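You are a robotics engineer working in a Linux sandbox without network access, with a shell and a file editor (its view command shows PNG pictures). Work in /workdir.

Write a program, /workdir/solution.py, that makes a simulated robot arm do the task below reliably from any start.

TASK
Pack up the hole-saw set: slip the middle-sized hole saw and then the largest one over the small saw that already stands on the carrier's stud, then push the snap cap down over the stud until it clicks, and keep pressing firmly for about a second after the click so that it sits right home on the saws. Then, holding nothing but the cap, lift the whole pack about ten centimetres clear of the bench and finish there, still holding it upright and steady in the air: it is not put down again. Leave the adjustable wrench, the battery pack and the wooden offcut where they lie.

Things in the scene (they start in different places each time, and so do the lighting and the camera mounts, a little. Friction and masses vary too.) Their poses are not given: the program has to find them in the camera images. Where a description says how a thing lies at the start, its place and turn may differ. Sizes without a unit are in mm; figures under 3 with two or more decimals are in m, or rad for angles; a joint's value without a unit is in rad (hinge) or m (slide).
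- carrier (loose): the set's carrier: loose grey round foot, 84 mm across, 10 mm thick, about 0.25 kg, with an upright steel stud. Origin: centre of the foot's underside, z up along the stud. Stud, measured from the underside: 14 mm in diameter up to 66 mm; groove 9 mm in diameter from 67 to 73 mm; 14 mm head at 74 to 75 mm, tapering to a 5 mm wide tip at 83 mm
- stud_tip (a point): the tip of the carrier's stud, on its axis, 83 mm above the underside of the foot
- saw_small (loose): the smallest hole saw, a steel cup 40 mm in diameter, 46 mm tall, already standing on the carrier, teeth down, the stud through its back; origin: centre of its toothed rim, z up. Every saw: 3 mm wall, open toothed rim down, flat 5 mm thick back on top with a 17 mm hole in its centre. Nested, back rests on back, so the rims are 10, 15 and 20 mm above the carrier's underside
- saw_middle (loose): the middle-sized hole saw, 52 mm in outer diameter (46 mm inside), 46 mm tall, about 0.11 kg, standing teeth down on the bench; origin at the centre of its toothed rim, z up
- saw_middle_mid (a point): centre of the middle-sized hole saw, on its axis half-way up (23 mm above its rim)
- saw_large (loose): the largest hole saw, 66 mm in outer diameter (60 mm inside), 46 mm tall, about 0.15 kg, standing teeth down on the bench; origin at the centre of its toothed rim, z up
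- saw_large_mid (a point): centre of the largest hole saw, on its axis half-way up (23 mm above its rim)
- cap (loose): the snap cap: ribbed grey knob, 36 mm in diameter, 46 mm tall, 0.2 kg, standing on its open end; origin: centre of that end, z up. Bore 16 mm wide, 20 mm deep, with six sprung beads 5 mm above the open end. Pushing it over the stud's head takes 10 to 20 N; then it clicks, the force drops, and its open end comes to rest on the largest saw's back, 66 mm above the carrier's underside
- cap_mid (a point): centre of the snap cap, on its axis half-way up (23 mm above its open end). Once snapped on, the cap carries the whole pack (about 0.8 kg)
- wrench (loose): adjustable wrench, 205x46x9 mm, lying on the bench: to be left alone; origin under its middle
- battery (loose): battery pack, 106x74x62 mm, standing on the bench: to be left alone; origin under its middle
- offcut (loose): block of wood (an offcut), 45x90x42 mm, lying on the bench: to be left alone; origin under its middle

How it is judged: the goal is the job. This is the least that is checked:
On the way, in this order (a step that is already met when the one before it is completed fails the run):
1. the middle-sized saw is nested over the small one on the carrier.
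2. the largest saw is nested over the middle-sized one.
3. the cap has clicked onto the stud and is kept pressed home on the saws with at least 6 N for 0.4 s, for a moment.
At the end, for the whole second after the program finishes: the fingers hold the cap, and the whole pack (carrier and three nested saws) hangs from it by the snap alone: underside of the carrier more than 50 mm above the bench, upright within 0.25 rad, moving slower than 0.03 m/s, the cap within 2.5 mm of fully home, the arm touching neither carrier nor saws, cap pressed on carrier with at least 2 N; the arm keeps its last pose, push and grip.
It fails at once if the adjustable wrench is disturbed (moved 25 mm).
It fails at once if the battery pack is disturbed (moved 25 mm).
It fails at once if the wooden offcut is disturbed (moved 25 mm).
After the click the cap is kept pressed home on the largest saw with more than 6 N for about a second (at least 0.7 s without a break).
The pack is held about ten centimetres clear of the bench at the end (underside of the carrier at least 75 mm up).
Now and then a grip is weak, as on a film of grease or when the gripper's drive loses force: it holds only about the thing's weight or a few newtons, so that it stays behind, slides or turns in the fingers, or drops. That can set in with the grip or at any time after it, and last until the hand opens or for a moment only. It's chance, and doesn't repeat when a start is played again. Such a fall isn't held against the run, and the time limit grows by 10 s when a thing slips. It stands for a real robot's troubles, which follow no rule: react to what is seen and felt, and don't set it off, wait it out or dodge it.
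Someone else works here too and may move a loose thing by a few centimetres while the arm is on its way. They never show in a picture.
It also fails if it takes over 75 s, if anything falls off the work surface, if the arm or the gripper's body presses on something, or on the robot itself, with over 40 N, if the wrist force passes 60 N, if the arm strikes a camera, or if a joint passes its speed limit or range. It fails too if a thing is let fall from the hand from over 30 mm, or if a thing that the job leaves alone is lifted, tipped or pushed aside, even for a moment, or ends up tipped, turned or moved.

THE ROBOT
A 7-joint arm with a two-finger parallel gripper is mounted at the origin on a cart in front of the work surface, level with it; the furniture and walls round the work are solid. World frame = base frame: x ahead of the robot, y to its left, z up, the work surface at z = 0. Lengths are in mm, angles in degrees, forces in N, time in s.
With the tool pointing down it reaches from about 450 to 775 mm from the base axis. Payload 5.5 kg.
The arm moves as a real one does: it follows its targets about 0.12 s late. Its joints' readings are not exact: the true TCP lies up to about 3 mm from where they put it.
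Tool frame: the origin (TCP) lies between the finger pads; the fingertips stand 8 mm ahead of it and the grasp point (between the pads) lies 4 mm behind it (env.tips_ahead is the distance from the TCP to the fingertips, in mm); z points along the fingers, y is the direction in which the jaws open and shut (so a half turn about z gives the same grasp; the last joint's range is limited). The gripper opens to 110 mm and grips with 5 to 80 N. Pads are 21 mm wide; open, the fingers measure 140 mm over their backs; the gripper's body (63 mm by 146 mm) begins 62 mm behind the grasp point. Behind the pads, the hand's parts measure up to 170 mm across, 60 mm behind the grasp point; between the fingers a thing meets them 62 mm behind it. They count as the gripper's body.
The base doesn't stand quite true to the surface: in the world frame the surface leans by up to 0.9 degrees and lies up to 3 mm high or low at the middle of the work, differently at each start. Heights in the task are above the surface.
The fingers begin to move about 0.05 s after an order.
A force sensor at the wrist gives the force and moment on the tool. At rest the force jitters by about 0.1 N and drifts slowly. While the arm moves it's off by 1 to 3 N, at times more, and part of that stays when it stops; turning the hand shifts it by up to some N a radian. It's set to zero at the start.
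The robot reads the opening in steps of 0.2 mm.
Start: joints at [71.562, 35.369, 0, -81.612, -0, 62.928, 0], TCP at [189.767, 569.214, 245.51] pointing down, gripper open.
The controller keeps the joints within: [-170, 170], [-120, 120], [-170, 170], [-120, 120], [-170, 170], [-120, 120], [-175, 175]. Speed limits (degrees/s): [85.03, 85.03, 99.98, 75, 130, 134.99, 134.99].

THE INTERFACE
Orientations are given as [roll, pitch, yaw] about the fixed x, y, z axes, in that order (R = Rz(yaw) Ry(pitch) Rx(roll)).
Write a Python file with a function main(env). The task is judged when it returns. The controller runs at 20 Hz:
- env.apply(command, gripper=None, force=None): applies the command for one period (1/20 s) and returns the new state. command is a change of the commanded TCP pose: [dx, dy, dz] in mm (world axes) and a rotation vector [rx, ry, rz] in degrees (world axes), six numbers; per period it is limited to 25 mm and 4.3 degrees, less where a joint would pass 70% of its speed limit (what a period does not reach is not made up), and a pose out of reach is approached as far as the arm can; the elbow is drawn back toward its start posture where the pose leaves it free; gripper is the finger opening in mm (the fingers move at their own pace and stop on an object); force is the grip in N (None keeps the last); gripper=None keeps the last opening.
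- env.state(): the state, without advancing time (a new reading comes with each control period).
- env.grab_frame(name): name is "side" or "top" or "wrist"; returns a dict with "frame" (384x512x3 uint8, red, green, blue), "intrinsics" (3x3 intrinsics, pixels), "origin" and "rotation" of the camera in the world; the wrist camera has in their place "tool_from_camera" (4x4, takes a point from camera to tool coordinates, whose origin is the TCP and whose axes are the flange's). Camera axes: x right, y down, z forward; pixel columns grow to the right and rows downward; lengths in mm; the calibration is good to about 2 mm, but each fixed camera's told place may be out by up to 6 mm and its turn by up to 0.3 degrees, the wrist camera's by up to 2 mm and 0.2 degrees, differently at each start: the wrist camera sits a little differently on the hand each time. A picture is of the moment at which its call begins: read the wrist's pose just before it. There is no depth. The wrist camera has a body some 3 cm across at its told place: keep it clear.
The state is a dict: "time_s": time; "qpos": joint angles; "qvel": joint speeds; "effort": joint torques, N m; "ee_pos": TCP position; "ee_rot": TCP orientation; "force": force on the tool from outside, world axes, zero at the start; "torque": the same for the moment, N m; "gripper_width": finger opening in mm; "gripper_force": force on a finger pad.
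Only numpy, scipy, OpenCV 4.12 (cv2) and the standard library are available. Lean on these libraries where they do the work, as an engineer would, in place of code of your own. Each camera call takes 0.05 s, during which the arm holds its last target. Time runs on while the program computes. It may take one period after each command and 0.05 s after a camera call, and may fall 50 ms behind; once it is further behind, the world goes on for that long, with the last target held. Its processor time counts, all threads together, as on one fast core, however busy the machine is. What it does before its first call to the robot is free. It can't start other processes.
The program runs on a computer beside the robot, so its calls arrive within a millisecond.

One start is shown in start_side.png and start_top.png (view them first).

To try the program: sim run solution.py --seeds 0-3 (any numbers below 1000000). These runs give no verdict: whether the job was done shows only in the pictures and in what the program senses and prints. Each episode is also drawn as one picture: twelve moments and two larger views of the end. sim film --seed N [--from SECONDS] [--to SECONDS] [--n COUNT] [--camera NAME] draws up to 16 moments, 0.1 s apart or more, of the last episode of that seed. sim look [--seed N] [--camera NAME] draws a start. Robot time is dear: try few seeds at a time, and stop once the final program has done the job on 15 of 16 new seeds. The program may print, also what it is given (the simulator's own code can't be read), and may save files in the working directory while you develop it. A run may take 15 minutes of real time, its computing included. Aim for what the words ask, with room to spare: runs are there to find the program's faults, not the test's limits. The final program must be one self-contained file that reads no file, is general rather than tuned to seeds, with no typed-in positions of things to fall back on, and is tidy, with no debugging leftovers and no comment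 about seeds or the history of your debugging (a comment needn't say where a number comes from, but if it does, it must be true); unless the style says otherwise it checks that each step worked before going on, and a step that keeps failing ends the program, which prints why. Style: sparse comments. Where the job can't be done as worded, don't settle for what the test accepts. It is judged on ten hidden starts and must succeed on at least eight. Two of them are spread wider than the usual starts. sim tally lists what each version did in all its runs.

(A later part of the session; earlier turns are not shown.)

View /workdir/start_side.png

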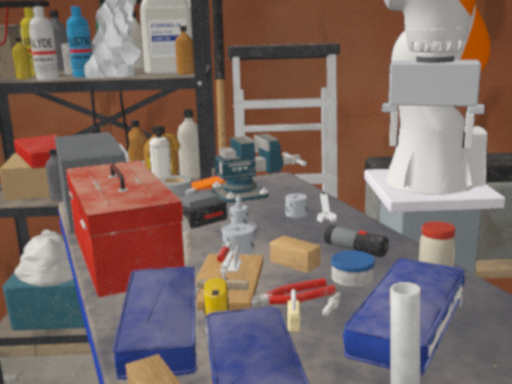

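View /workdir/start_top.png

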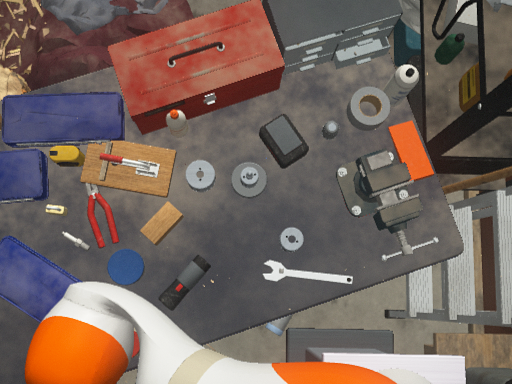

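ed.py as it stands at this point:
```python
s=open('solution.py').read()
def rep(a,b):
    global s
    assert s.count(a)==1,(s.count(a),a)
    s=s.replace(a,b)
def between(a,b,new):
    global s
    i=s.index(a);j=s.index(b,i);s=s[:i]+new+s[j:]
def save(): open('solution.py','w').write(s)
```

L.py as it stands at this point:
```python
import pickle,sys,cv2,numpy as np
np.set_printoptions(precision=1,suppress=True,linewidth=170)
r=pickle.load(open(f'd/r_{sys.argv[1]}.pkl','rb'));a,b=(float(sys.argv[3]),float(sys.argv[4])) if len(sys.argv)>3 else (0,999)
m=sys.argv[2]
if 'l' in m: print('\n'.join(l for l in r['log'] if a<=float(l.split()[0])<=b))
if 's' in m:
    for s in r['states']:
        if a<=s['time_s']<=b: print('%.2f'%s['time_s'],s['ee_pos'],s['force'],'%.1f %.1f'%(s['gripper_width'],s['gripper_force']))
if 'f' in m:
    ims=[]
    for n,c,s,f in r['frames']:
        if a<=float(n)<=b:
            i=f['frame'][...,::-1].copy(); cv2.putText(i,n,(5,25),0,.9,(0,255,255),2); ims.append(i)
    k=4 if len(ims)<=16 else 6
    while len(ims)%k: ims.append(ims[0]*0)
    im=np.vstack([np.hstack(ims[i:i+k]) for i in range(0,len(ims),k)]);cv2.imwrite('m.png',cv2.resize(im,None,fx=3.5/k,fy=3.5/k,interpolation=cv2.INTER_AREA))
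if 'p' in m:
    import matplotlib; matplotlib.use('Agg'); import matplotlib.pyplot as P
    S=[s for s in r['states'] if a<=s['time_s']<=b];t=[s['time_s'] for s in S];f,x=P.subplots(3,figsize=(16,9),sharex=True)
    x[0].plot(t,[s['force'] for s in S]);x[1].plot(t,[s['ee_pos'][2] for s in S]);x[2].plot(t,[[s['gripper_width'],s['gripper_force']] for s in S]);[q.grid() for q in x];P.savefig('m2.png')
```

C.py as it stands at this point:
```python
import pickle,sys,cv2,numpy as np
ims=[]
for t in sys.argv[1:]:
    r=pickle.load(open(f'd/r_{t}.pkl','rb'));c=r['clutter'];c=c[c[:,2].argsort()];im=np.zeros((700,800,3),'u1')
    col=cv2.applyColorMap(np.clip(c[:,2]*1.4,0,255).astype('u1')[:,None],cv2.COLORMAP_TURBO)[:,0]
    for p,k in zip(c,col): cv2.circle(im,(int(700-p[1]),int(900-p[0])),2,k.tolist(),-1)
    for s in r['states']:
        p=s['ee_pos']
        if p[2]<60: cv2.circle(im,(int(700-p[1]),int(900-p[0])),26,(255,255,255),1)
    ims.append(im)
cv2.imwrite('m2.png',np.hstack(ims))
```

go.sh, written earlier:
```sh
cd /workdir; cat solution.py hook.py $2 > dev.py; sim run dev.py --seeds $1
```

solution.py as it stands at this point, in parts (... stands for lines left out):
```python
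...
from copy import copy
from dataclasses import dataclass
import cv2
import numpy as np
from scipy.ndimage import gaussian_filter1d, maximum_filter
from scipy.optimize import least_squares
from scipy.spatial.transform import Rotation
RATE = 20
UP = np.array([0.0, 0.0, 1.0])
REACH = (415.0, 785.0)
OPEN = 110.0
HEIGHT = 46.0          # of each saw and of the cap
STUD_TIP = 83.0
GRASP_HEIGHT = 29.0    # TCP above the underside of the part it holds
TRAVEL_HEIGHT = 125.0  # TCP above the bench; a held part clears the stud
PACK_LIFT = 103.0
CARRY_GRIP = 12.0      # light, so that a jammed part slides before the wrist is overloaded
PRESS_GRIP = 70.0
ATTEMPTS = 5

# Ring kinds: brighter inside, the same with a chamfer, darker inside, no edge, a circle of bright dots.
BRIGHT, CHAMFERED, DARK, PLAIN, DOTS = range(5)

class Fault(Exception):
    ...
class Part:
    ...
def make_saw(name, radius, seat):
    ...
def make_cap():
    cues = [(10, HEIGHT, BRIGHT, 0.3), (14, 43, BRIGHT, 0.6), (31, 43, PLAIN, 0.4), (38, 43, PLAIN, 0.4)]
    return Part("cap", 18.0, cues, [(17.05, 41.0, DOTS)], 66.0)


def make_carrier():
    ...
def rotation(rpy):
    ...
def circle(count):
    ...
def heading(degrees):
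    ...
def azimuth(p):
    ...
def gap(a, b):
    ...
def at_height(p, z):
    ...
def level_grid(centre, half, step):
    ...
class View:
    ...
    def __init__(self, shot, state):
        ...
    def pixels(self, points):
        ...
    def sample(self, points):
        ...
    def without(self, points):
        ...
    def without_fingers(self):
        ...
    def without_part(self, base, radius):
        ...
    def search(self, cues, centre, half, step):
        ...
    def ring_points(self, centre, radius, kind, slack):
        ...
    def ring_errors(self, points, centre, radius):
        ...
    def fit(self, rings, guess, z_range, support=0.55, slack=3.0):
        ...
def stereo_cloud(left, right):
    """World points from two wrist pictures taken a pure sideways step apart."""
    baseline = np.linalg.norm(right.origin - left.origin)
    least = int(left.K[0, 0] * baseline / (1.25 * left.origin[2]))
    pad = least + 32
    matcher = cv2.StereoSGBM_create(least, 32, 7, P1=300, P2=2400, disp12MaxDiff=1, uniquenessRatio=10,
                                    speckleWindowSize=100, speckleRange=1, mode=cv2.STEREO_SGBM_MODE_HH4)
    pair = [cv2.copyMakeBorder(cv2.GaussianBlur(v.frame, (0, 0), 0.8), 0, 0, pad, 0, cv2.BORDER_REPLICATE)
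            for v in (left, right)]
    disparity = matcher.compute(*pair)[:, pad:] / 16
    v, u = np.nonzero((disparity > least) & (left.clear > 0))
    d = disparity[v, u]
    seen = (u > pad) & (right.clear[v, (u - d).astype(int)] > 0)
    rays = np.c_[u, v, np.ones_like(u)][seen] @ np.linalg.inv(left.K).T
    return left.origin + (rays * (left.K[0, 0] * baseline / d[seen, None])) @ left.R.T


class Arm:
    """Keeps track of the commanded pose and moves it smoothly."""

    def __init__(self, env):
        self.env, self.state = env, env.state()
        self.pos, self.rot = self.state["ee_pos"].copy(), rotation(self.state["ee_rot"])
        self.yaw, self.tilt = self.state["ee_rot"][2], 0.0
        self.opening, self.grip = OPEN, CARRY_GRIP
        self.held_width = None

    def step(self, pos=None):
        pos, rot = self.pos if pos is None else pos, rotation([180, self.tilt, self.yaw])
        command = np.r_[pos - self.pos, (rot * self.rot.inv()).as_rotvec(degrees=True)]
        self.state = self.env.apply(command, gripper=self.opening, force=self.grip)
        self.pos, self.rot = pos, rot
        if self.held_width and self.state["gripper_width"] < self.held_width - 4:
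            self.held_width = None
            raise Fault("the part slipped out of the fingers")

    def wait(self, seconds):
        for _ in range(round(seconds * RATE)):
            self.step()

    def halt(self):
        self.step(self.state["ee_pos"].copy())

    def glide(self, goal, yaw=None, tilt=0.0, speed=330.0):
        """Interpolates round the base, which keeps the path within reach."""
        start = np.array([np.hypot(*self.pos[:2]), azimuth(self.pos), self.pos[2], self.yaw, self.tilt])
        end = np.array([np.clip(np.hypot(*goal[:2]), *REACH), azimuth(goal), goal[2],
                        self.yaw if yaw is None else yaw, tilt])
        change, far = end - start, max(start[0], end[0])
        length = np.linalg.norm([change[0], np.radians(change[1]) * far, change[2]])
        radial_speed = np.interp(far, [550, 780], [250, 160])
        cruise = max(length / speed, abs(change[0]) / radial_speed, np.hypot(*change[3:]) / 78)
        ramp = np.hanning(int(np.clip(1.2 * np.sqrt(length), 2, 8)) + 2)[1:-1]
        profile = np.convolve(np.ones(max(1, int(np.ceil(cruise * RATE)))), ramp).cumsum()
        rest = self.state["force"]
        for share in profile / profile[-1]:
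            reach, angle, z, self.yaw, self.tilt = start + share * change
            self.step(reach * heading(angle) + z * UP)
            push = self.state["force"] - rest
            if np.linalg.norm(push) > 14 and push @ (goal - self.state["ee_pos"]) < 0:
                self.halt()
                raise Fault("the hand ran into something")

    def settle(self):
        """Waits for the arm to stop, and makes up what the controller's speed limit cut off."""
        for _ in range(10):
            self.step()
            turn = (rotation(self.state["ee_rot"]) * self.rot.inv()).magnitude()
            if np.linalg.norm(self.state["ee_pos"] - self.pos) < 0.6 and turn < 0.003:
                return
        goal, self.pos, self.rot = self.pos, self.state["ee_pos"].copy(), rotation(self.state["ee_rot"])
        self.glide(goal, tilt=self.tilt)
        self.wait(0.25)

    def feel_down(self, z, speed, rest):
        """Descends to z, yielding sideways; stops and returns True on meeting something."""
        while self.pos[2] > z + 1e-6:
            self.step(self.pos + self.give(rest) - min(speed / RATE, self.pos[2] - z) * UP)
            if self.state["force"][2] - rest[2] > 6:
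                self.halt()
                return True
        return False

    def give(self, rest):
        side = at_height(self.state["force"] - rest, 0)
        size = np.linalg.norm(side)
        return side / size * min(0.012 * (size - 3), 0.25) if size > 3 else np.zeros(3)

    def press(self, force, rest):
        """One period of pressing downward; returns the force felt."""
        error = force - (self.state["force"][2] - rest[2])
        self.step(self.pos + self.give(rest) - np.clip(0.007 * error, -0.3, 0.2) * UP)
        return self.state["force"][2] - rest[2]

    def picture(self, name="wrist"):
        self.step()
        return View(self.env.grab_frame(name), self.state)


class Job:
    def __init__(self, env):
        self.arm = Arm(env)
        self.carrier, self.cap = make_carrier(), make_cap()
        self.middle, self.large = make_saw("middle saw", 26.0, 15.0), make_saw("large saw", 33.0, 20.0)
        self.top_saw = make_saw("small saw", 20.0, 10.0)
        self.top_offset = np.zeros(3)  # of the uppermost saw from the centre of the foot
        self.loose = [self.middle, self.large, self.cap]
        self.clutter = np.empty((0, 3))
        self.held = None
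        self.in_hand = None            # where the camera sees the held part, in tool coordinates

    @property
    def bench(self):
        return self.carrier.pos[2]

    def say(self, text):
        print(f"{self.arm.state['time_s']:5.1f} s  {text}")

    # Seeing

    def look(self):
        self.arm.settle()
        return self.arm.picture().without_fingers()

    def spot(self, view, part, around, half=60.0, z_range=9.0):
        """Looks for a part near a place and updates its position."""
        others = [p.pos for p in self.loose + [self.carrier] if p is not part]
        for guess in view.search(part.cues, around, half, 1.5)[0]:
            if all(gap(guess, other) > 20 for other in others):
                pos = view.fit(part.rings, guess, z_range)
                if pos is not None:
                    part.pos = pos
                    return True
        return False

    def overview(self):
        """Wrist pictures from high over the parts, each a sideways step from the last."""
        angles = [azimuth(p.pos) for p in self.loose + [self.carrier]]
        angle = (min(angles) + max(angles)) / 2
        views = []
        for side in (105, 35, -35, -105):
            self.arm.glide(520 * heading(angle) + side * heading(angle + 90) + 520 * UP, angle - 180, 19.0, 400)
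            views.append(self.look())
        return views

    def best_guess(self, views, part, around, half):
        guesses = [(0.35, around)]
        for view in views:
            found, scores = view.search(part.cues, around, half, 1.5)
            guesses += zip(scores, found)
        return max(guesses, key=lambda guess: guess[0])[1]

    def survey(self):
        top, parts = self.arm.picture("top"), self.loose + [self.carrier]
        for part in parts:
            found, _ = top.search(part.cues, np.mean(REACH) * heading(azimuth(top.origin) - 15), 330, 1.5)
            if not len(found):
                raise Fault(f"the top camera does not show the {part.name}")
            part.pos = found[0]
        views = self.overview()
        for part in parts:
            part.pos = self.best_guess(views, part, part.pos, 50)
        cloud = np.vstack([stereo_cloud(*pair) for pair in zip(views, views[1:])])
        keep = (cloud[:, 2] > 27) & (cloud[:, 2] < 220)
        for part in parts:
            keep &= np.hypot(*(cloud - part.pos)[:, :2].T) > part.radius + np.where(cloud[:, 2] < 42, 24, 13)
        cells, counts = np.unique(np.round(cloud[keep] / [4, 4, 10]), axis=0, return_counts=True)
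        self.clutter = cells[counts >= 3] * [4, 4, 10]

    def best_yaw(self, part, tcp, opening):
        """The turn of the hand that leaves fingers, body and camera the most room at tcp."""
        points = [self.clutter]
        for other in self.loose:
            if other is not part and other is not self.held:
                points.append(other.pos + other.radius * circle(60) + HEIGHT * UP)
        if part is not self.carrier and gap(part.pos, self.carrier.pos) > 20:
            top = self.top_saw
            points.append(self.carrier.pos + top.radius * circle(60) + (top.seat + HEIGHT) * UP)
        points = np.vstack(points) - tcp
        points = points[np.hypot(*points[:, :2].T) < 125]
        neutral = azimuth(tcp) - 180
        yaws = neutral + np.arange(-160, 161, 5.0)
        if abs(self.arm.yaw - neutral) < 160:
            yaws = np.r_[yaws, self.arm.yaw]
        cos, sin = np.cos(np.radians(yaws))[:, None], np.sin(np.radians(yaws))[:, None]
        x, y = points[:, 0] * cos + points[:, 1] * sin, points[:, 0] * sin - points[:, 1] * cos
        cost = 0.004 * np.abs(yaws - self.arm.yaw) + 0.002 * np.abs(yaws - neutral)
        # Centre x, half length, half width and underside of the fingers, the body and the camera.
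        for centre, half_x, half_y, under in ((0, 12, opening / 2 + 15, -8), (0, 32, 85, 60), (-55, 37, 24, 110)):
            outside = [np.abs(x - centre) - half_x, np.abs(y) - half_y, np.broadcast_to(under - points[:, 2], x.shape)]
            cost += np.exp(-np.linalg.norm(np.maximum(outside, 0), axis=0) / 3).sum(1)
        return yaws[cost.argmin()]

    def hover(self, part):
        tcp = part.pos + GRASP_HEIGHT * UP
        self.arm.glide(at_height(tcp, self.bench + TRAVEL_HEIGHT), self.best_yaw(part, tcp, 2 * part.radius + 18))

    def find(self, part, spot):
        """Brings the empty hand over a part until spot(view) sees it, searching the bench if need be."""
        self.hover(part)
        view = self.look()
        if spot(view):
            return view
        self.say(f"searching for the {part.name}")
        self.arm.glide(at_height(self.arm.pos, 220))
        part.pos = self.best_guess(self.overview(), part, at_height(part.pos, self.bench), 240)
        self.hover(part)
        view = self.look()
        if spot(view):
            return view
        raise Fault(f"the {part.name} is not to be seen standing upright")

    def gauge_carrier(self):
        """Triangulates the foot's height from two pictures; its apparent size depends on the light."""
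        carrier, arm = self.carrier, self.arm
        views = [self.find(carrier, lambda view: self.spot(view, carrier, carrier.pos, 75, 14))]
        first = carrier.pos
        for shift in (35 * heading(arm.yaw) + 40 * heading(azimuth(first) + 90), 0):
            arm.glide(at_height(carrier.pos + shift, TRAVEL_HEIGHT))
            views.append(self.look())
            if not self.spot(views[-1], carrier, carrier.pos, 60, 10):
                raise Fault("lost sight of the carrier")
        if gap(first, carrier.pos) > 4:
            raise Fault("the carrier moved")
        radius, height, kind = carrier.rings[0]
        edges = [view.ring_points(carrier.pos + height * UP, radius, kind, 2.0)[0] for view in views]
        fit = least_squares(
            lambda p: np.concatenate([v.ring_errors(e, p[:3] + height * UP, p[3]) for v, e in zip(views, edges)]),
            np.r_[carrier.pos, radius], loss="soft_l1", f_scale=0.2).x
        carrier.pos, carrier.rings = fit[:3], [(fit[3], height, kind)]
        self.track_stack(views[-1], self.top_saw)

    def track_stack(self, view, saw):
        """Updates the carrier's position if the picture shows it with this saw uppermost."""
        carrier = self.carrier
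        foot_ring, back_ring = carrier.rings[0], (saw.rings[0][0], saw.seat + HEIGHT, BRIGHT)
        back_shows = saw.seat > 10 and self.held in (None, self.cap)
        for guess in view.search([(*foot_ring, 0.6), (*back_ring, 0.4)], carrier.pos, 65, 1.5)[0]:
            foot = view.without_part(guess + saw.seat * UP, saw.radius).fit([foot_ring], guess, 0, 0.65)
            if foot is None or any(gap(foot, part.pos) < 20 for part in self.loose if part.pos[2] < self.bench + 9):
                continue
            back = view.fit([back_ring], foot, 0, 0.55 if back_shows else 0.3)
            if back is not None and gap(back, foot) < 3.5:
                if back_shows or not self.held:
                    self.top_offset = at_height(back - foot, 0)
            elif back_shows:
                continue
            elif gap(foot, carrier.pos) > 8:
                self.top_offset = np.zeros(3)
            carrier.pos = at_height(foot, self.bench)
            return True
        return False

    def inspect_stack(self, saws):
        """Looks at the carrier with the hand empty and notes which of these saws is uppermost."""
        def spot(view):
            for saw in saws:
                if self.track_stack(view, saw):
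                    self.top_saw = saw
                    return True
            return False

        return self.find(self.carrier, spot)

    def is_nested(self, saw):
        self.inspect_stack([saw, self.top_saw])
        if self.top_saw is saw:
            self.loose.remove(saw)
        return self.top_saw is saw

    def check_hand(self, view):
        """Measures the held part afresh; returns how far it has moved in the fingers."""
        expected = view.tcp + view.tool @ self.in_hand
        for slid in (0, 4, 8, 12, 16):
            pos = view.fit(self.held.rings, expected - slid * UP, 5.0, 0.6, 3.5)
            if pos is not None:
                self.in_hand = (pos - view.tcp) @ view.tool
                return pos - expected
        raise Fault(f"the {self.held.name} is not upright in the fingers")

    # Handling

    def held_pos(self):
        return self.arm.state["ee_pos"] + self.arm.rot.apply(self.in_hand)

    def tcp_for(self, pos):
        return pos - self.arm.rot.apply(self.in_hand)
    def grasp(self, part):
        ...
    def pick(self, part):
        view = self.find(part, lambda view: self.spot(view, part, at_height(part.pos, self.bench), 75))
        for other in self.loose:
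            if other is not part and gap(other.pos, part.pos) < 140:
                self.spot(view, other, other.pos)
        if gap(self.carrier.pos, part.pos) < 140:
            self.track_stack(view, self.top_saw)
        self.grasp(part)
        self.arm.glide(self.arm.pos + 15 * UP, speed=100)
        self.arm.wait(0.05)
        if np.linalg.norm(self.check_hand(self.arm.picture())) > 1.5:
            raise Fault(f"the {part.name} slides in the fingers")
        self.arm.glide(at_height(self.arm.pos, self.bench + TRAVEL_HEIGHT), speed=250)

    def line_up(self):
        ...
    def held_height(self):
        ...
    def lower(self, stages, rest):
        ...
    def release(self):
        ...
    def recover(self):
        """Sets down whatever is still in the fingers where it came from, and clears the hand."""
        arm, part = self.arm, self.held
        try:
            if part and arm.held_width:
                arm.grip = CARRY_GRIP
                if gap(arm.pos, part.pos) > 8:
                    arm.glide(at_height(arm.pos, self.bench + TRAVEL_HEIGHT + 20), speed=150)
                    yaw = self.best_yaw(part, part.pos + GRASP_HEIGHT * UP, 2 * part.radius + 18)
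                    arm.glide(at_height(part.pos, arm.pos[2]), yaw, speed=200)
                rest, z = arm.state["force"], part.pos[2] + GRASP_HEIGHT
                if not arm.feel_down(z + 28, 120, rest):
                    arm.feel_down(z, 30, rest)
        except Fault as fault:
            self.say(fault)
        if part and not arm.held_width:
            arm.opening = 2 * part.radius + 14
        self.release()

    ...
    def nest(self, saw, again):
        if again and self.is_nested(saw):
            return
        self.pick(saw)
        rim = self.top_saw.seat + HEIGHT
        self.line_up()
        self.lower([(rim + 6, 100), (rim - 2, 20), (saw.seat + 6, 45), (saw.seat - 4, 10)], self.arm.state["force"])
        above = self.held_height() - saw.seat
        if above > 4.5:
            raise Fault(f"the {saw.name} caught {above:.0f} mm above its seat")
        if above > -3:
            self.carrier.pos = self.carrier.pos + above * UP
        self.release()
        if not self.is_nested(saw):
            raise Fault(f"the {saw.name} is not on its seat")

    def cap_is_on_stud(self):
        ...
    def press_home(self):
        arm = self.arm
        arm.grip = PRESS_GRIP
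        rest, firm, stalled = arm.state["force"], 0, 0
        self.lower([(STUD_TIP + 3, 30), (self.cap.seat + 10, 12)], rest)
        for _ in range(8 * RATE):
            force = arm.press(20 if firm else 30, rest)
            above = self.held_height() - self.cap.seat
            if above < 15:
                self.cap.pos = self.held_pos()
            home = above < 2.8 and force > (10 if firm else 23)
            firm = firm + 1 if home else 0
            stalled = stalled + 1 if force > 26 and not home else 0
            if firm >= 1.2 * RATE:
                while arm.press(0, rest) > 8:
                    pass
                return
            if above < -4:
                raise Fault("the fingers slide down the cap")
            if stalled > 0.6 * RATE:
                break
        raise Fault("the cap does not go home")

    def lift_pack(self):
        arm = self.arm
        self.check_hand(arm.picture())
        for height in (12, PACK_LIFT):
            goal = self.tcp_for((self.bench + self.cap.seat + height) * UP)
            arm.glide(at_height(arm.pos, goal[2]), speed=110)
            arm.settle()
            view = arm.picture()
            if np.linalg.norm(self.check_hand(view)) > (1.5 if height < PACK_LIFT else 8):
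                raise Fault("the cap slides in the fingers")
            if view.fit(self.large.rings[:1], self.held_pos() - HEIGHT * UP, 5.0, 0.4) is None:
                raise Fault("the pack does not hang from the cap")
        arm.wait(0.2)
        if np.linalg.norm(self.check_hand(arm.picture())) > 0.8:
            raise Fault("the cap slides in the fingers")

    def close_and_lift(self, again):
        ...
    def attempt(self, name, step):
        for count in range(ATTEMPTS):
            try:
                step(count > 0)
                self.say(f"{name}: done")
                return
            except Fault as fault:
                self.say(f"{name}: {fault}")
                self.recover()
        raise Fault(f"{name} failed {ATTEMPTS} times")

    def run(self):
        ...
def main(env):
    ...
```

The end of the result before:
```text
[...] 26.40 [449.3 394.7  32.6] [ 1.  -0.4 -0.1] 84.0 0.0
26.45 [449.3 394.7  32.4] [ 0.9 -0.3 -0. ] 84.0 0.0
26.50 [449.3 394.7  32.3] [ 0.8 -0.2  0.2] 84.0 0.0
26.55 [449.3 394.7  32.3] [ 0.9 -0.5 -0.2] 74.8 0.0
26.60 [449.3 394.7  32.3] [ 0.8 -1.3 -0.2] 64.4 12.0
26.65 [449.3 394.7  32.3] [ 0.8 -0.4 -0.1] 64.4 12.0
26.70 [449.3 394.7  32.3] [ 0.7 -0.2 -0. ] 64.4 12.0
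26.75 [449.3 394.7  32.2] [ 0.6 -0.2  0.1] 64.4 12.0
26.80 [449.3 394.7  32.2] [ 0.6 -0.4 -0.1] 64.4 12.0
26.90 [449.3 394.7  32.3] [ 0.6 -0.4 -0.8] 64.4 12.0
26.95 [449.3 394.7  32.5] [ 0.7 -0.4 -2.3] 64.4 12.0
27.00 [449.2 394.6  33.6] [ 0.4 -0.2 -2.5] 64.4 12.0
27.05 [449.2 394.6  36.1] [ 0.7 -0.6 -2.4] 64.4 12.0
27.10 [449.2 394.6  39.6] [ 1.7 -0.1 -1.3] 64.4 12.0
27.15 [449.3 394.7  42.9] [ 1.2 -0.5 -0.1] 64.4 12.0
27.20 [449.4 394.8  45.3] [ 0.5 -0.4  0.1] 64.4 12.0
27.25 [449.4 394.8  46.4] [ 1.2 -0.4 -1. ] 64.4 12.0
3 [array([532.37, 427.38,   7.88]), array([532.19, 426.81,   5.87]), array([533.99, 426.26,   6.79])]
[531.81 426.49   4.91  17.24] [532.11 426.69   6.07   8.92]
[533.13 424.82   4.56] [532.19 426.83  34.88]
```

```bash
cd /workdir; python3 - <<'E'
from ed import *
rep("[(17.05, 41.0, DOTS)]","[(17.2, 41.5, DOTS)]")
between("CARRY_GRIP = 12.0","ATTEMPTS",'''CARRY_GRIP = 30.0
FITTING_GRIP = 12.0    # light, so that a jammed part slides before the wrist is overloaded
PRESS_GRIP = 70.0
PRESS_FORCE = 28.0
''')
rep("                arm.grip = CARRY_GRIP\n                if gap","                if gap")
rep('''                rest, z = arm.state["force"], part.pos[2] + GRASP_HEIGHT
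''','''                arm.grip = FITTING_GRIP
                rest, z = arm.state["force"], part.pos[2] + GRASP_HEIGHT
''')
rep("        self.lower([(rim + 6","        self.arm.grip = FITTING_GRIP\n        self.lower([(rim + 6")
between('        rest, firm, stalled =',"    def lift_pack",'''        rest = arm.state["force"]
        self.lower([(STUD_TIP + 3, 30), (self.cap.seat + 10, 12)], rest)
        stopped_at, pressed = self.held_height(), 0
        for _ in range(8 * RATE):
            force = arm.press(PRESS_FORCE, rest)
            height = self.held_height()
            if height < self.cap.seat + 15:
                self.cap.pos = self.held_pos()
            if height < self.cap.seat - 5:
                raise Fault("the fingers slide down the cap")
            if force > 12 and stopped_at - height < 0.7:
                pressed += 1
            else:
                stopped_at, pressed = height, 0
            if pressed >= 1.2 * RATE:
                break
        for _ in range(RATE):
            if arm.press(0, rest) < 10:
                break
        if pressed < 1.2 * RATE or height > self.cap.seat + 4:
            raise Fault("the cap does not go home")

''')
rep('''where it came from, and clears the hand."""
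        arm, part = self.arm, self.held
''','''where it came from, and clears the hand.

        Returns whether a part was left at a known place on the bench.
        """
        arm, part = self.arm, self.held
''')
rep('''        if part and not arm.held_width:
            arm.opening = 2 * part.radius + 14
        self.release()
''','''        on_bench = bool(part and arm.held_width) and gap(part.pos, self.carrier.pos) > 20
        if part:
            arm.opening = 2 * part.radius + 14
        self.release()
        return on_bench
''')
rep("        for count in range(ATTEMPTS):\n            try:\n                step(count > 0)","        unsure = False\n        for _ in range(ATTEMPTS):\n            try:\n                step(unsure)")
rep("                self.recover()\n","                unsure = not self.recover()\n")
import ed; ed.s=ed.s.replace("again","unsure")
save()
E
bash go.sh 1-4
```

```text
seed 1: ran (61.65 s, 0.7 s of it while the program computed)
  peaks (forces smoothed over 0.04 s; joint_speed as a share of its limit): {'wrist_N': 29.73, 'joint_speed': 0.59}
  printed:
      8.1 s  measuring the carrier: done
     18.9 s  nesting the middle saw: done
     28.4 s  nesting the large saw: done
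     39.5 s  cap pressed home
     39.9 s  capping and lifting the pack: the hand ran into something
     44.5 s  cap pressed home
     44.9 s  capping and lifting the pack: the hand ran into something
     49.5 s  cap pressed home
     49.8 s  capping and lifting the pack: the hand ran into something
     54.5 s  capping and lifting the pack: the fingers slide down the cap
     59.2 s  cap pressed home
     59.5 s  capping and lifting the pack: the hand ran into something
    stopped: capping and lifting the pack failed 5 times
    tag 232618 end z 132.3 F [ 0.  -0.1  1.7]
seed 2: ran (62.67 s, 0.72 s of it while the program computed)
  peaks (forces smoothed over 0.04 s; joint_speed as a share of its limit): {'wrist_N': 30.2, 'joint_speed': 0.59}; upsets: ['saw_middle was moved 19 mm at 8.9 s']
  printed:
      8.3 s  measuring the carrier: done
     19.3 s  nesting the middle saw: done
     28.6 s  nesting the large saw: done
     39.3 s  cap pressed home
     39.6 s  capping and lifting the pack: the hand ran into something
     44.6 s  cap pressed home
     44.9 s  capping and lifting the pack: the hand ran into something
     50.0 s  cap pressed home
     50.3 s  capping and lifting the pack: the hand ran into something
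     55.6 s  capping and lifting the pack: the fingers slide down the cap
     60.3 s  cap pressed home
     60.6 s  capping and lifting the pack: the hand ran into something
    stopped: capping and lifting the pack failed 5 times
    tag 232660 end z 128.2 F [-1.5 -0.7  1.5]
seed 3: ran (62.29 s, 0.74 s of it while the program computed)
  peaks (forces smoothed over 0.04 s; joint_speed as a share of its limit): {'wrist_N': 30.99, 'joint_speed': 0.59}; upsets: ['saw_middle was moved 25 mm at 5.9 s']
  printed:
      8.2 s  measuring the carrier: done
     18.6 s  nesting the middle saw: done
     27.7 s  nesting the large saw: done
     38.9 s  cap pressed home
     39.2 s  capping and lifting the pack: the hand ran into something
     44.0 s  cap pressed home
     44.3 s  capping and lifting the pack: the hand ran into something
     49.1 s  cap pressed home
     49.4 s  capping and lifting the pack: the hand ran into something
     54.7 s  cap pressed home
     55.0 s  capping and lifting the pack: the hand ran into something
     59.9 s  cap pressed home
     60.2 s  capping and lifting the pack: the hand ran into something
    stopped: capping and lifting the pack failed 5 times
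    tag 232535 end z 129.2 F [-0.1 -0.6  1.8]
seed 4: ran (43.92 s, 0.72 s of it while the program computed)
  peaks (forces smoothed over 0.04 s; joint_speed as a share of its limit): {'wrist_N': 26.48, 'joint_speed': 0.59}
  printed:
      8.4 s  measuring the carrier: done
     18.2 s  nesting the middle saw: done
     27.6 s  nesting the large saw: done
     40.3 s  cap pressed home
     42.6 s  capping and lifting the pack: done
    tag 232261 end z 199.4 F [ 0.6 -0.4 -7.9]
seed 1 drawn, picture: /workdir/pics/film_12_1.png
seed 2 drawn, picture: /workdir/pics/film_12_2.png
seed 3 drawn, picture: /workdir/pics/film_12_3.png
seed 4 drawn, picture: /workdir/pics/film_12_4.png
4 run
```

```bash
cd /workdir; python3 - <<'E'
from ed import *
rep('''        rest = self.state["force"]
        for share''','''        rest, limit = self.state["force"], 32 if change[2] > 0.9 * length else 14
        for share''')
rep("np.linalg.norm(push) > 14","np.linalg.norm(push) > limit")
save()
E
for t in 232618 232660 232535 232261; do echo $t; python3 L.py $t l | grep -E "check_hand|lower|press_home|gauge" | sed 's/\[array.*\] ->//; s/off .* hand/hand/' | cut -c1-150 | head -24; done; python3 L.py 232618 s 52.5 54.6|awk 'NR%2';python3 C.py 232618 232261
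```

View /workdir/m2.png

```text
232618
8.10 gauge_carrier [] -> None | car [412.5 189.2   0.8] hand None h 0.0
11.95 check_hand [] -> [0.2 0.1 0.5] | car [412.5 189.2   0.8] hand [-0.2  0.  28.5] h -1.8
12.40 check_hand [] -> [0. 0. 0.] | car [412.5 189.2   0.8] hand [-0.2  0.  28.5] h 12.5
14.85 check_hand [] -> [0.1 0.1 0.2] | car [412.5 189.2   0.8] hand [-0.3  0.  28.3] h 96.2
17.50 lower  None | car [412.7 189.4   0.8] hand [-0.3  0.  28.3] h 15.2
22.15 check_hand [] -> [0.1 0.2 0.4] | car [412.7 189.3   1. ] hand [-0.2  0.  28.6] h -1.1
22.60 check_hand [] -> [ 0. -0.  0.] | car [412.7 189.3   1. ] hand [-0.2  0.  28.6] h 13.1
24.45 check_hand [] -> [ 0.   0.  -0.1] | car [412.7 189.3   1. ] hand [-0.2  0.  28.6] h 95.9
27.05 lower  None | car [412.7 189.1   1. ] hand [-0.2  0.  28.6] h 20.1
31.75 check_hand [] -> [0.2 0.3 0.6] | car [412.7 189.1   1.2] hand [-0.3  0.  28.4] h 1.8
32.20 check_hand [] -> [-0.1 -0.1 -0.2] | car [412.7 189.1   1.2] hand [-0.2  0.1 28.6] h 15.7
34.15 check_hand [] -> [0.1 0.1 0.2] | car [412.7 189.1   1.2] hand [-0.3  0.1 28.4] h 96.1
35.30 lower  None | car [412.7 189.    1.2] hand [-0.3  0.1 28.4] h 77.0
39.55 press_home [] -> None | car [412.7 189.    1.2] hand [-0.3  0.1 28.4] h 66.5
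39.60 check_hand [] -> [-0.  -0.1 -0.1] | car [412.7 189.    1.2] hand [-0.2  0.1 28.5] h 66.5
42.90 check_hand [] -> [ 0.1  0.1 -0.1] | car [411.5 189.1   1.2] hand [-0.1 -0.  29.1] h 66.8
42.90 lower  None | car [411.5 189.1   1.2] hand [-0.1 -0.  29.1] h 66.8
44.55 press_home [] -> None | car [411.5 189.1   1.2] hand [-0.1 -0.  29.1] h 66.7
44.60 check_hand [] -> [-0.1 -0.  -0.1] | car [411.5 189.1   1.2] hand [ 0.   0.  29.2] h 66.7
47.80 check_hand [] -> [0.2 0.2 0.3] | car [411.5 188.9   1.2] hand [-0.3 -0.  28.7] h 66.8
47.80 lower  None | car [411.5 188.9   1.2] hand [-0.3 -0.  28.7] h 66.8
49.45 press_home [] -> None | car [411.5 188.9   1.2] hand [-0.3 -0.  28.7] h 66.7
49.50 check_hand [] -> [-0.  0. -0.] | car [411.5 188.9   1.2] hand [-0.3  0.  28.8] h 66.7
52.70 check_hand [] -> [0.1 0.1 0.2] | car [411.6 188.9   1.2] hand [-0.1  0.  28.9] h 67.0
232660
8.27 gauge_carrier [] -> None | car [479.4 214.   -2.1] hand None h 0.0
12.52 check_hand [] -> [ 1.4 -0.6  1.4] | car [479.4 214.   -2.1] hand [-0.3 -1.5 27.6] h 2.5
12.97 check_hand [] -> [-0. -0.  0.] | car [479.4 214.   -2.1] hand [-0.3 -1.5 27.6] h 16.8
15.27 check_hand [] -> [0.1 0.1 0.5] | car [479.4 214.   -2.1] hand [-0.4 -1.5 27.1] h 96.4
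17.92 lower  None | car [480.3 214.2  -2.1] hand [-0.4 -1.5 27.1] h 15.0
22.42 check_hand [] -> [ 1.3 -0.6  0.4] | car [480.3 214.1  -2. ] hand [-0.3 -1.4 28.6] h 0.1
22.87 check_hand [] -> [-0.  0.  0.] | car [480.3 214.1  -2. ] hand [-0.3 -1.4 28.5] h 14.3
24.57 check_hand [] -> [-0.   0.  -0.1] | car [480.3 214.1  -2. ] hand [-0.3 -1.4 28.6] h 95.9
27.27 lower  None | car [480.2 214.1  -2. ] hand [-0.3 -1.4 28.6] h 19.1
31.72 check_hand [] -> [ 1.2 -0.6  0.7] | car [481.1 213.3  -2.9] hand [-0.2 -1.4 28.3] h -0.1
32.17 check_hand [] -> [-0.   0.  -0.1] | car [481.1 213.3  -2.9] hand [-0.1 -1.3 28.4] h 14.0
33.87 check_hand [] -> [-0.  -0.1 -0.2] | car [481.1 213.3  -2.9] hand [-0.  -1.4 28.6] h 95.7
35.02 lower  None | car [480.1 214.2  -2.9] hand [-0.  -1.4 28.6] h 77.0
39.32 press_home [] -> None | car [480.1 214.2  -2.9] hand [-0.  -1.4 28.6] h 66.6
39.37 check_hand [] -> [-0.  -0.1 -0.2] | car [480.1 214.2  -2.9] hand [ 0.1 -1.4 28.7] h 66.4
42.82 check_hand [] -> [ 1.  -1.   0.5] | car [479.9 215.8  -2.9] hand [-0.1 -1.4 28.5] h 66.6
42.82 lower  None | car [479.9 215.8  -2.9] hand [-0.1 -1.4 28.5] h 66.6
44.57 press_home [] -> None | car [479.9 215.8  -2.9] hand [-0.1 -1.4 28.5] h 66.3
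44.62 check_hand [] -> [-0.  -0.1 -0.1] | car [479.9 215.8  -2.9] hand [-0.1 -1.5 28.6] h 66.3
48.27 check_hand [] -> [ 0.5 -1.4  0.6] | car [479.2 214.8  -2.9] hand [-0.2 -1.4 28.4] h 66.5
48.27 lower  None | car [479.2 214.8  -2.9] hand [-0.2 -1.4 28.4] h 66.5
50.02 press_home [] -> None | car [479.2 214.8  -2.9] hand [-0.2 -1.4 28.4] h 66.4
50.07 check_hand [] -> [-0.1 -0.  -0.2] | car [479.2 214.8  -2.9] hand [-0.1 -1.5 28.6] h 66.2
53.37 check_hand [] -> [ 0.2 -1.4  0.6] | car [479.  213.2  -2.9] hand [-0.1 -1.4 28.4] h 66.4
232535
8.19 gauge_carrier [] -> None | car [495.9 311.6   0.2] hand None h 0.0
11.89 check_hand [] -> [ 0.9 -0.9  1. ] | car [495.9 311.6   0.2] hand [-0.2 -1.3 28. ] h -1.2
12.34 check_hand [] -> [-0. -0. -0.] | car [495.9 311.6   0.2] hand [-0.2 -1.3 28.1] h 13.0
14.29 check_hand [] -> [0.1 0.1 0.2] | car [495.9 311.6   0.2] hand [-0.2 -1.3 27.8] h 96.2
17.24 lower  None | car [496.  311.5   0.2] hand [-0.2 -1.3 27.8] h 12.3
21.74 check_hand [] -> [ 1.  -0.9  1. ] | car [494.9 313.3  -2.6] hand [-0.3 -1.3 28. ] h 0.6
22.19 check_hand [] -> [-0. -0. -0.] | car [494.9 313.3  -2.6] hand [-0.3 -1.3 28.1] h 14.8
23.84 check_hand [] -> [ 0.  0. -0.] | car [494.9 313.3  -2.6] hand [-0.3 -1.3 28.1] h 95.9
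26.39 lower  None | car [495.8 311.3  -2.6] hand [-0.3 -1.3 28.1] h 20.6
30.99 check_hand [] -> [ 0.9 -0.8  1.2] | car [496.4 310.6  -1.9] hand [-0.2 -1.2 27.9] h -2.4
31.44 check_hand [] -> [0.  0.  0.1] | car [496.4 310.6  -1.9] hand [-0.3 -1.2 27.8] h 11.8
33.29 check_hand [] -> [-0.  -0.1 -0.2] | car [496.4 310.6  -1.9] hand [-0.2 -1.2 27.9] h 95.7
34.44 lower  None | car [495.8 311.3  -1.9] hand [-0.2 -1.2 27.9] h 77.0
38.89 press_home [] -> None | car [495.8 311.3  -1.9] hand [-0.2 -1.2 27.9] h 65.8
38.94 check_hand [] -> [-0.1 -0.1 -0.2] | car [495.8 311.3  -1.9] hand [-0.1 -1.3 28.2] h 65.6
42.19 check_hand [] -> [ 0.9 -0.9  1.1] | car [496.8 311.8  -1.9] hand [-0.3 -1.3 28. ] h 66.0
42.19 lower  None | car [496.8 311.8  -1.9] hand [-0.3 -1.3 28. ] h 66.0
43.99 press_home [] -> None | car [496.8 311.8  -1.9] hand [-0.3 -1.3 28. ] h 65.8
44.04 check_hand [] -> [-0.1 -0.1 -0.3] | car [496.8 311.8  -1.9] hand [-0.2 -1.3 28.4] h 65.5
47.29 check_hand [] -> [ 0.6 -1.1  0.3] | car [496.8 310.3  -1.9] hand [ 0.  -1.3 28.8] h 65.6
47.29 lower  None | car [496.8 310.3  -1.9] hand [ 0.  -1.3 28.8] h 65.6
49.09 press_home [] -> None | car [496.8 310.3  -1.9] hand [ 0.  -1.3 28.8] h 65.4
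49.14 check_hand [] -> [-0.  0. -0.] | car [496.8 310.3  -1.9] hand [ 0.  -1.3 28.8] h 65.4
52.89 check_hand [] -> [ 0.  -1.4  0.8] | car [496.2 308.9  -1.9] hand [-0.3 -1.4 28.3] h 65.9
232261
8.37 gauge_carrier [] -> None | car [420.9 250.5   3.5] hand None h 0.0
11.67 check_hand [] -> [ 0.5 -1.2 -0.9] | car [423.  252.7   3.5] hand [ 0.1 -1.3 29.9] h -2.1
12.12 check_hand [] -> [-0. -0. -0.] | car [423.  252.7   3.5] hand [ 0.2 -1.3 29.9] h 12.0
13.97 check_hand [] -> [-0.  -0.  -0.2] | car [423.  252.7   3.5] hand [ 0.2 -1.3 30.1] h 95.8
16.82 lower  None | car [421.  250.5   3.5] hand [ 0.2 -1.3 30.1] h 13.2
21.47 check_hand [] -> [ 0.6 -1.1 -0.7] | car [420.8 250.4   1.7] hand [ 0.  -1.3 29.7] h 0.3
21.92 check_hand [] -> [ 0. -0. -0.] | car [420.8 250.4   1.7] hand [ 0.  -1.3 29.7] h 14.5
23.72 check_hand [] -> [0. 0. 0.] | car [420.8 250.4   1.7] hand [ 0.  -1.3 29.7] h 96.0
26.32 lower  None | car [420.9 250.3   1.7] hand [ 0.  -1.3 29.7] h 20.3
31.62 check_hand [] -> [1.2 0.3 0.4] | car [420.9 250.3   1.9] hand [-0.3 -1.2 28.6] h -1.1
32.07 check_hand [] -> [ 0.  -0.2 -0.2] | car [420.9 250.3   1.9] hand [-0.  -1.2 28.8] h 12.8
34.57 check_hand [] -> [-0. -0. -0.] | car [420.9 250.3   1.9] hand [ 0.  -1.2 28.8] h 96.0
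35.72 lower  None | car [421.1 252.1   1.9] hand [ 0.  -1.2 28.8] h 77.0
40.27 press_home [] -> None | car [421.1 252.1   1.9] hand [ 0.  -1.2 28.8] h 66.1
40.32 check_hand [] -> [0.  0.1 0.1] | car [421.1 252.1   1.9] hand [-0.1 -1.2 28.8] h 66.2
40.87 check_hand [] -> [0. 0. 0.] | car [421.1 252.1   1.9] hand [-0.1 -1.3 28.7] h 77.7
42.27 check_hand [] -> [0.  0.1 0.1] | car [421.1 252.1   1.9] hand [-0.2 -1.3 28.7] h 168.7
42.57 check_hand [] -> [-0. -0. -0.] | car [421.1 252.1   1.9] hand [-0.2 -1.3 28.7] h 168.8
52.50 [412.5 188.9  97. ] [-0.8 -0.6  1.3] 35.6 30.0
52.60 [412.5 188.9  97. ] [-1.1 -0.8  1.3] 35.6 30.0
52.70 [412.5 188.9  97. ] [-1.5 -0.3  1.4] 35.6 18.4
52.85 [412.5 188.9  96.9] [-1.5 -0.3  2. ] 35.6 16.7
52.95 [412.5 188.9  96.6] [-1.3 -0.4  1.6] 35.6 16.7
53.05 [412.5 188.9  96.2] [-1.6 -0.1  1.9] 35.6 16.7
53.15 [412.5 188.9  95.8] [-1.4 -0.1  2.1] 35.6 16.8
53.25 [412.5 188.9  95.5] [-1.6  0.1  3.9] 35.8 16.9
53.35 [412.5 188.9  95.1] [-1.4 -0.1  4.7] 35.8 16.9
53.45 [412.5 188.9  94.7] [-1.6 -0.2  2. ] 35.8 16.6
53.55 [412.5 188.9  94.4] [-1.6  0.1  1.7] 35.8 16.7
53.65 [412.5 188.9  94. ] [-1.6 -0.1  1.6] 35.8 16.7
53.75 [412.5 188.9  93.6] [-1.6 -0.1  1.8] 35.8 16.7
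53.85 [412.5 188.9  93.2] [-1.3 -0.2  1.4] 35.8 16.7
53.95 [412.5 188.9  92.8] [-1.2 -0.3  1.8] 35.8 16.7
54.05 [412.5 188.9  92.4] [-1.4 -0.2  1.4] 35.8 16.7
54.15 [412.5 188.9  92. ] [-1.1 -0.6  0.9] 35.8 16.7
54.25 [412.5 188.9  91.6] [-1.5 -0.2  1.5] 35.8 16.7
54.35 [412.5 188.9  91.2] [-1.2 -0.6  1.4] 35.8 16.7
54.45 [412.5 188.9  90.9] [-1.3 -0.7  1.6] 35.8 16.7
54.55 [412.5 188.9  90.5] [-1.4 -0.8  0.3] 43.3 0.0
```

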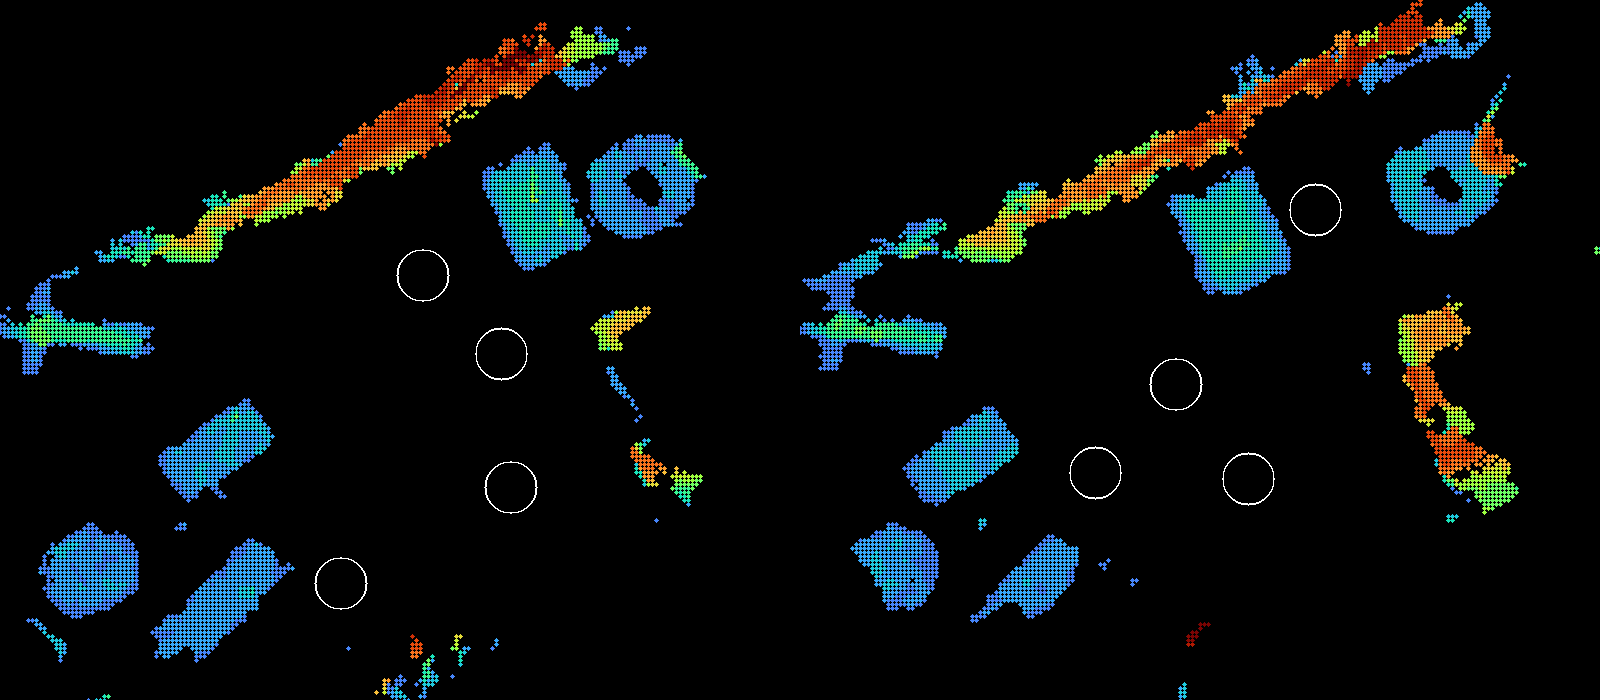

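```bash
cd /workdir; python3 - <<'E'
from ed import *
rep("(saw.seat - 4, 10)]","(saw.seat - 6, 10)]")
rep("if above > -3:","if above > -4.5:")
rep('''        if part:
            arm.opening = 2 * part.radius + 14
''','''        if part:
            arm.opening = 2 * part.radius + 14
            if not arm.held_width:
                part.pos = at_height(arm.state["ee_pos"], self.bench + STUD_TIP)
                on_bench = gap(part.pos, self.carrier.pos) > 90
''')
rep("Returns whether a part was left at a known place on the bench.","Returns whether a part was left on the bench, well away from the stud.")
rep('''        if np.linalg.norm(self.check_hand(self.arm.picture())) > 1.5:
            raise Fault(f"the {part.name} slides in the fingers")
''','''        self.check_grip(self.arm.picture(), 1.5)
''')
rep('''            if np.linalg.norm(self.check_hand(view)) > (1.5 if height < PACK_LIFT else 8):
                raise Fault("the cap slides in the fingers")
''','''            self.check_grip(view, 1.5 if height < PACK_LIFT else 10)
''')
rep('''        if np.linalg.norm(self.check_hand(arm.picture())) > 0.8:
            raise Fault("the cap slides in the fingers")
''','''        self.check_grip(arm.picture(), 1.0)
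''')
rep('''    # Handling
''','''    def check_grip(self, view, allowed):
        if np.linalg.norm(self.check_hand(view)) > allowed:
            raise Fault(f"the {self.held.name} slides in the fingers")
        if self.arm.state["gripper_force"] < 0.7 * self.arm.grip:
            raise Fault(f"the grip on the {self.held.name} is weak")

    # Handling
''')
save()
E
bash go.sh 5-10
```

```text
seed 5: ran (43.48 s, 0.68 s of it while the program computed)
  peaks (forces smoothed over 0.04 s; joint_speed as a share of its limit): {'wrist_N': 26.62, 'joint_speed': 0.58}
  printed:
      8.4 s  measuring the carrier: done
     18.1 s  nesting the middle saw: done
     28.3 s  nesting the large saw: done
     39.7 s  cap pressed home
     42.1 s  capping and lifting the pack: done
    tag 233791 end z 196.7 F [ 0.1  0.  -7.2]
seed 6: ran (47.39 s, 0.64 s of it while the program computed)
  peaks (forces smoothed over 0.04 s; joint_speed as a share of its limit): {'wrist_N': 29.29, 'joint_speed': 0.61}
  printed:
      8.2 s  measuring the carrier: done
     17.5 s  nesting the middle saw: done
     26.7 s  nesting the large saw: done
     38.9 s  capping and lifting the pack: the fingers slide down the cap
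     43.7 s  cap pressed home
     46.0 s  capping and lifting the pack: done
    tag 233904 end z 201.3 F [ 1.6 -2.4 -8. ]
seed 7: ran (42.71 s, 0.71 s of it while the program computed)
  peaks (forces smoothed over 0.04 s; joint_speed as a share of its limit): {'wrist_N': 25.59, 'joint_speed': 0.55}
  printed:
      8.4 s  measuring the carrier: done
     17.8 s  nesting the middle saw: done
     27.5 s  nesting the large saw: done
     39.0 s  cap pressed home
     41.4 s  capping and lifting the pack: done
    tag 233758 end z 199.9 F [-0.1 -1.2 -8.4]
seed 8: ran (44.23 s, 0.68 s of it while the program computed)
  peaks (forces smoothed over 0.04 s; joint_speed as a share of its limit): {'wrist_N': 25.56, 'joint_speed': 0.57}; upsets: ['saw_middle was moved 16 mm at 8.4 s']
  printed:
      8.5 s  measuring the carrier: done
     18.5 s  nesting the middle saw: done
     28.0 s  nesting the large saw: done
     40.5 s  cap pressed home
     42.9 s  capping and lifting the pack: done
    tag 233779 end z 197.8 F [-1.   1.8 -7.6]
seed 9: ran (51.75 s, 0.65 s of it while the program computed)
  peaks (forces smoothed over 0.04 s; joint_speed as a share of its limit): {'wrist_N': 26.52, 'joint_speed': 0.58}; upsets: ['saw_middle was moved 22 mm at 6.2 s']
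  printed:
      8.1 s  measuring the carrier: done
     12.3 s  nesting the middle saw: the middle saw slides in the fingers
     16.4 s  nesting the middle saw: the grip on the middle saw is weak
     26.8 s  nesting the middle saw: done
     36.4 s  nesting the large saw: done
     48.1 s  cap pressed home
     50.4 s  capping and lifting the pack: done
    tag 234437 end z 198.0 F [-0.8 -1.1 -7.5]
seed 10: ran (46.15 s, 0.6 s of it while the program computed)
  peaks (forces smoothed over 0.04 s; joint_speed as a share of its limit): {'wrist_N': 26.28, 'joint_speed': 0.55}
  printed:
      8.1 s  measuring the carrier: done
     17.6 s  nesting the middle saw: done
     27.1 s  nesting the large saw: done
     30.8 s  capping and lifting the pack: the cap slides in the fingers
     42.5 s  cap pressed home
     44.8 s  capping and lifting the pack: done
    tag 234329 end z 197.4 F [ 0.2  0.3 -7.5]
seed 5 drawn, picture: /workdir/pics/film_18_5.png
seed 6 drawn, picture: /workdir/pics/film_18_6.png
seed 7 drawn, picture: /workdir/pics/film_18_7.png
seed 8 drawn, picture: /workdir/pics/film_18_8.png
seed 9 drawn, picture: /workdir/pics/film_18_9.png
seed 10 drawn, picture: /workdir/pics/film_18_10.png
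6 run
```

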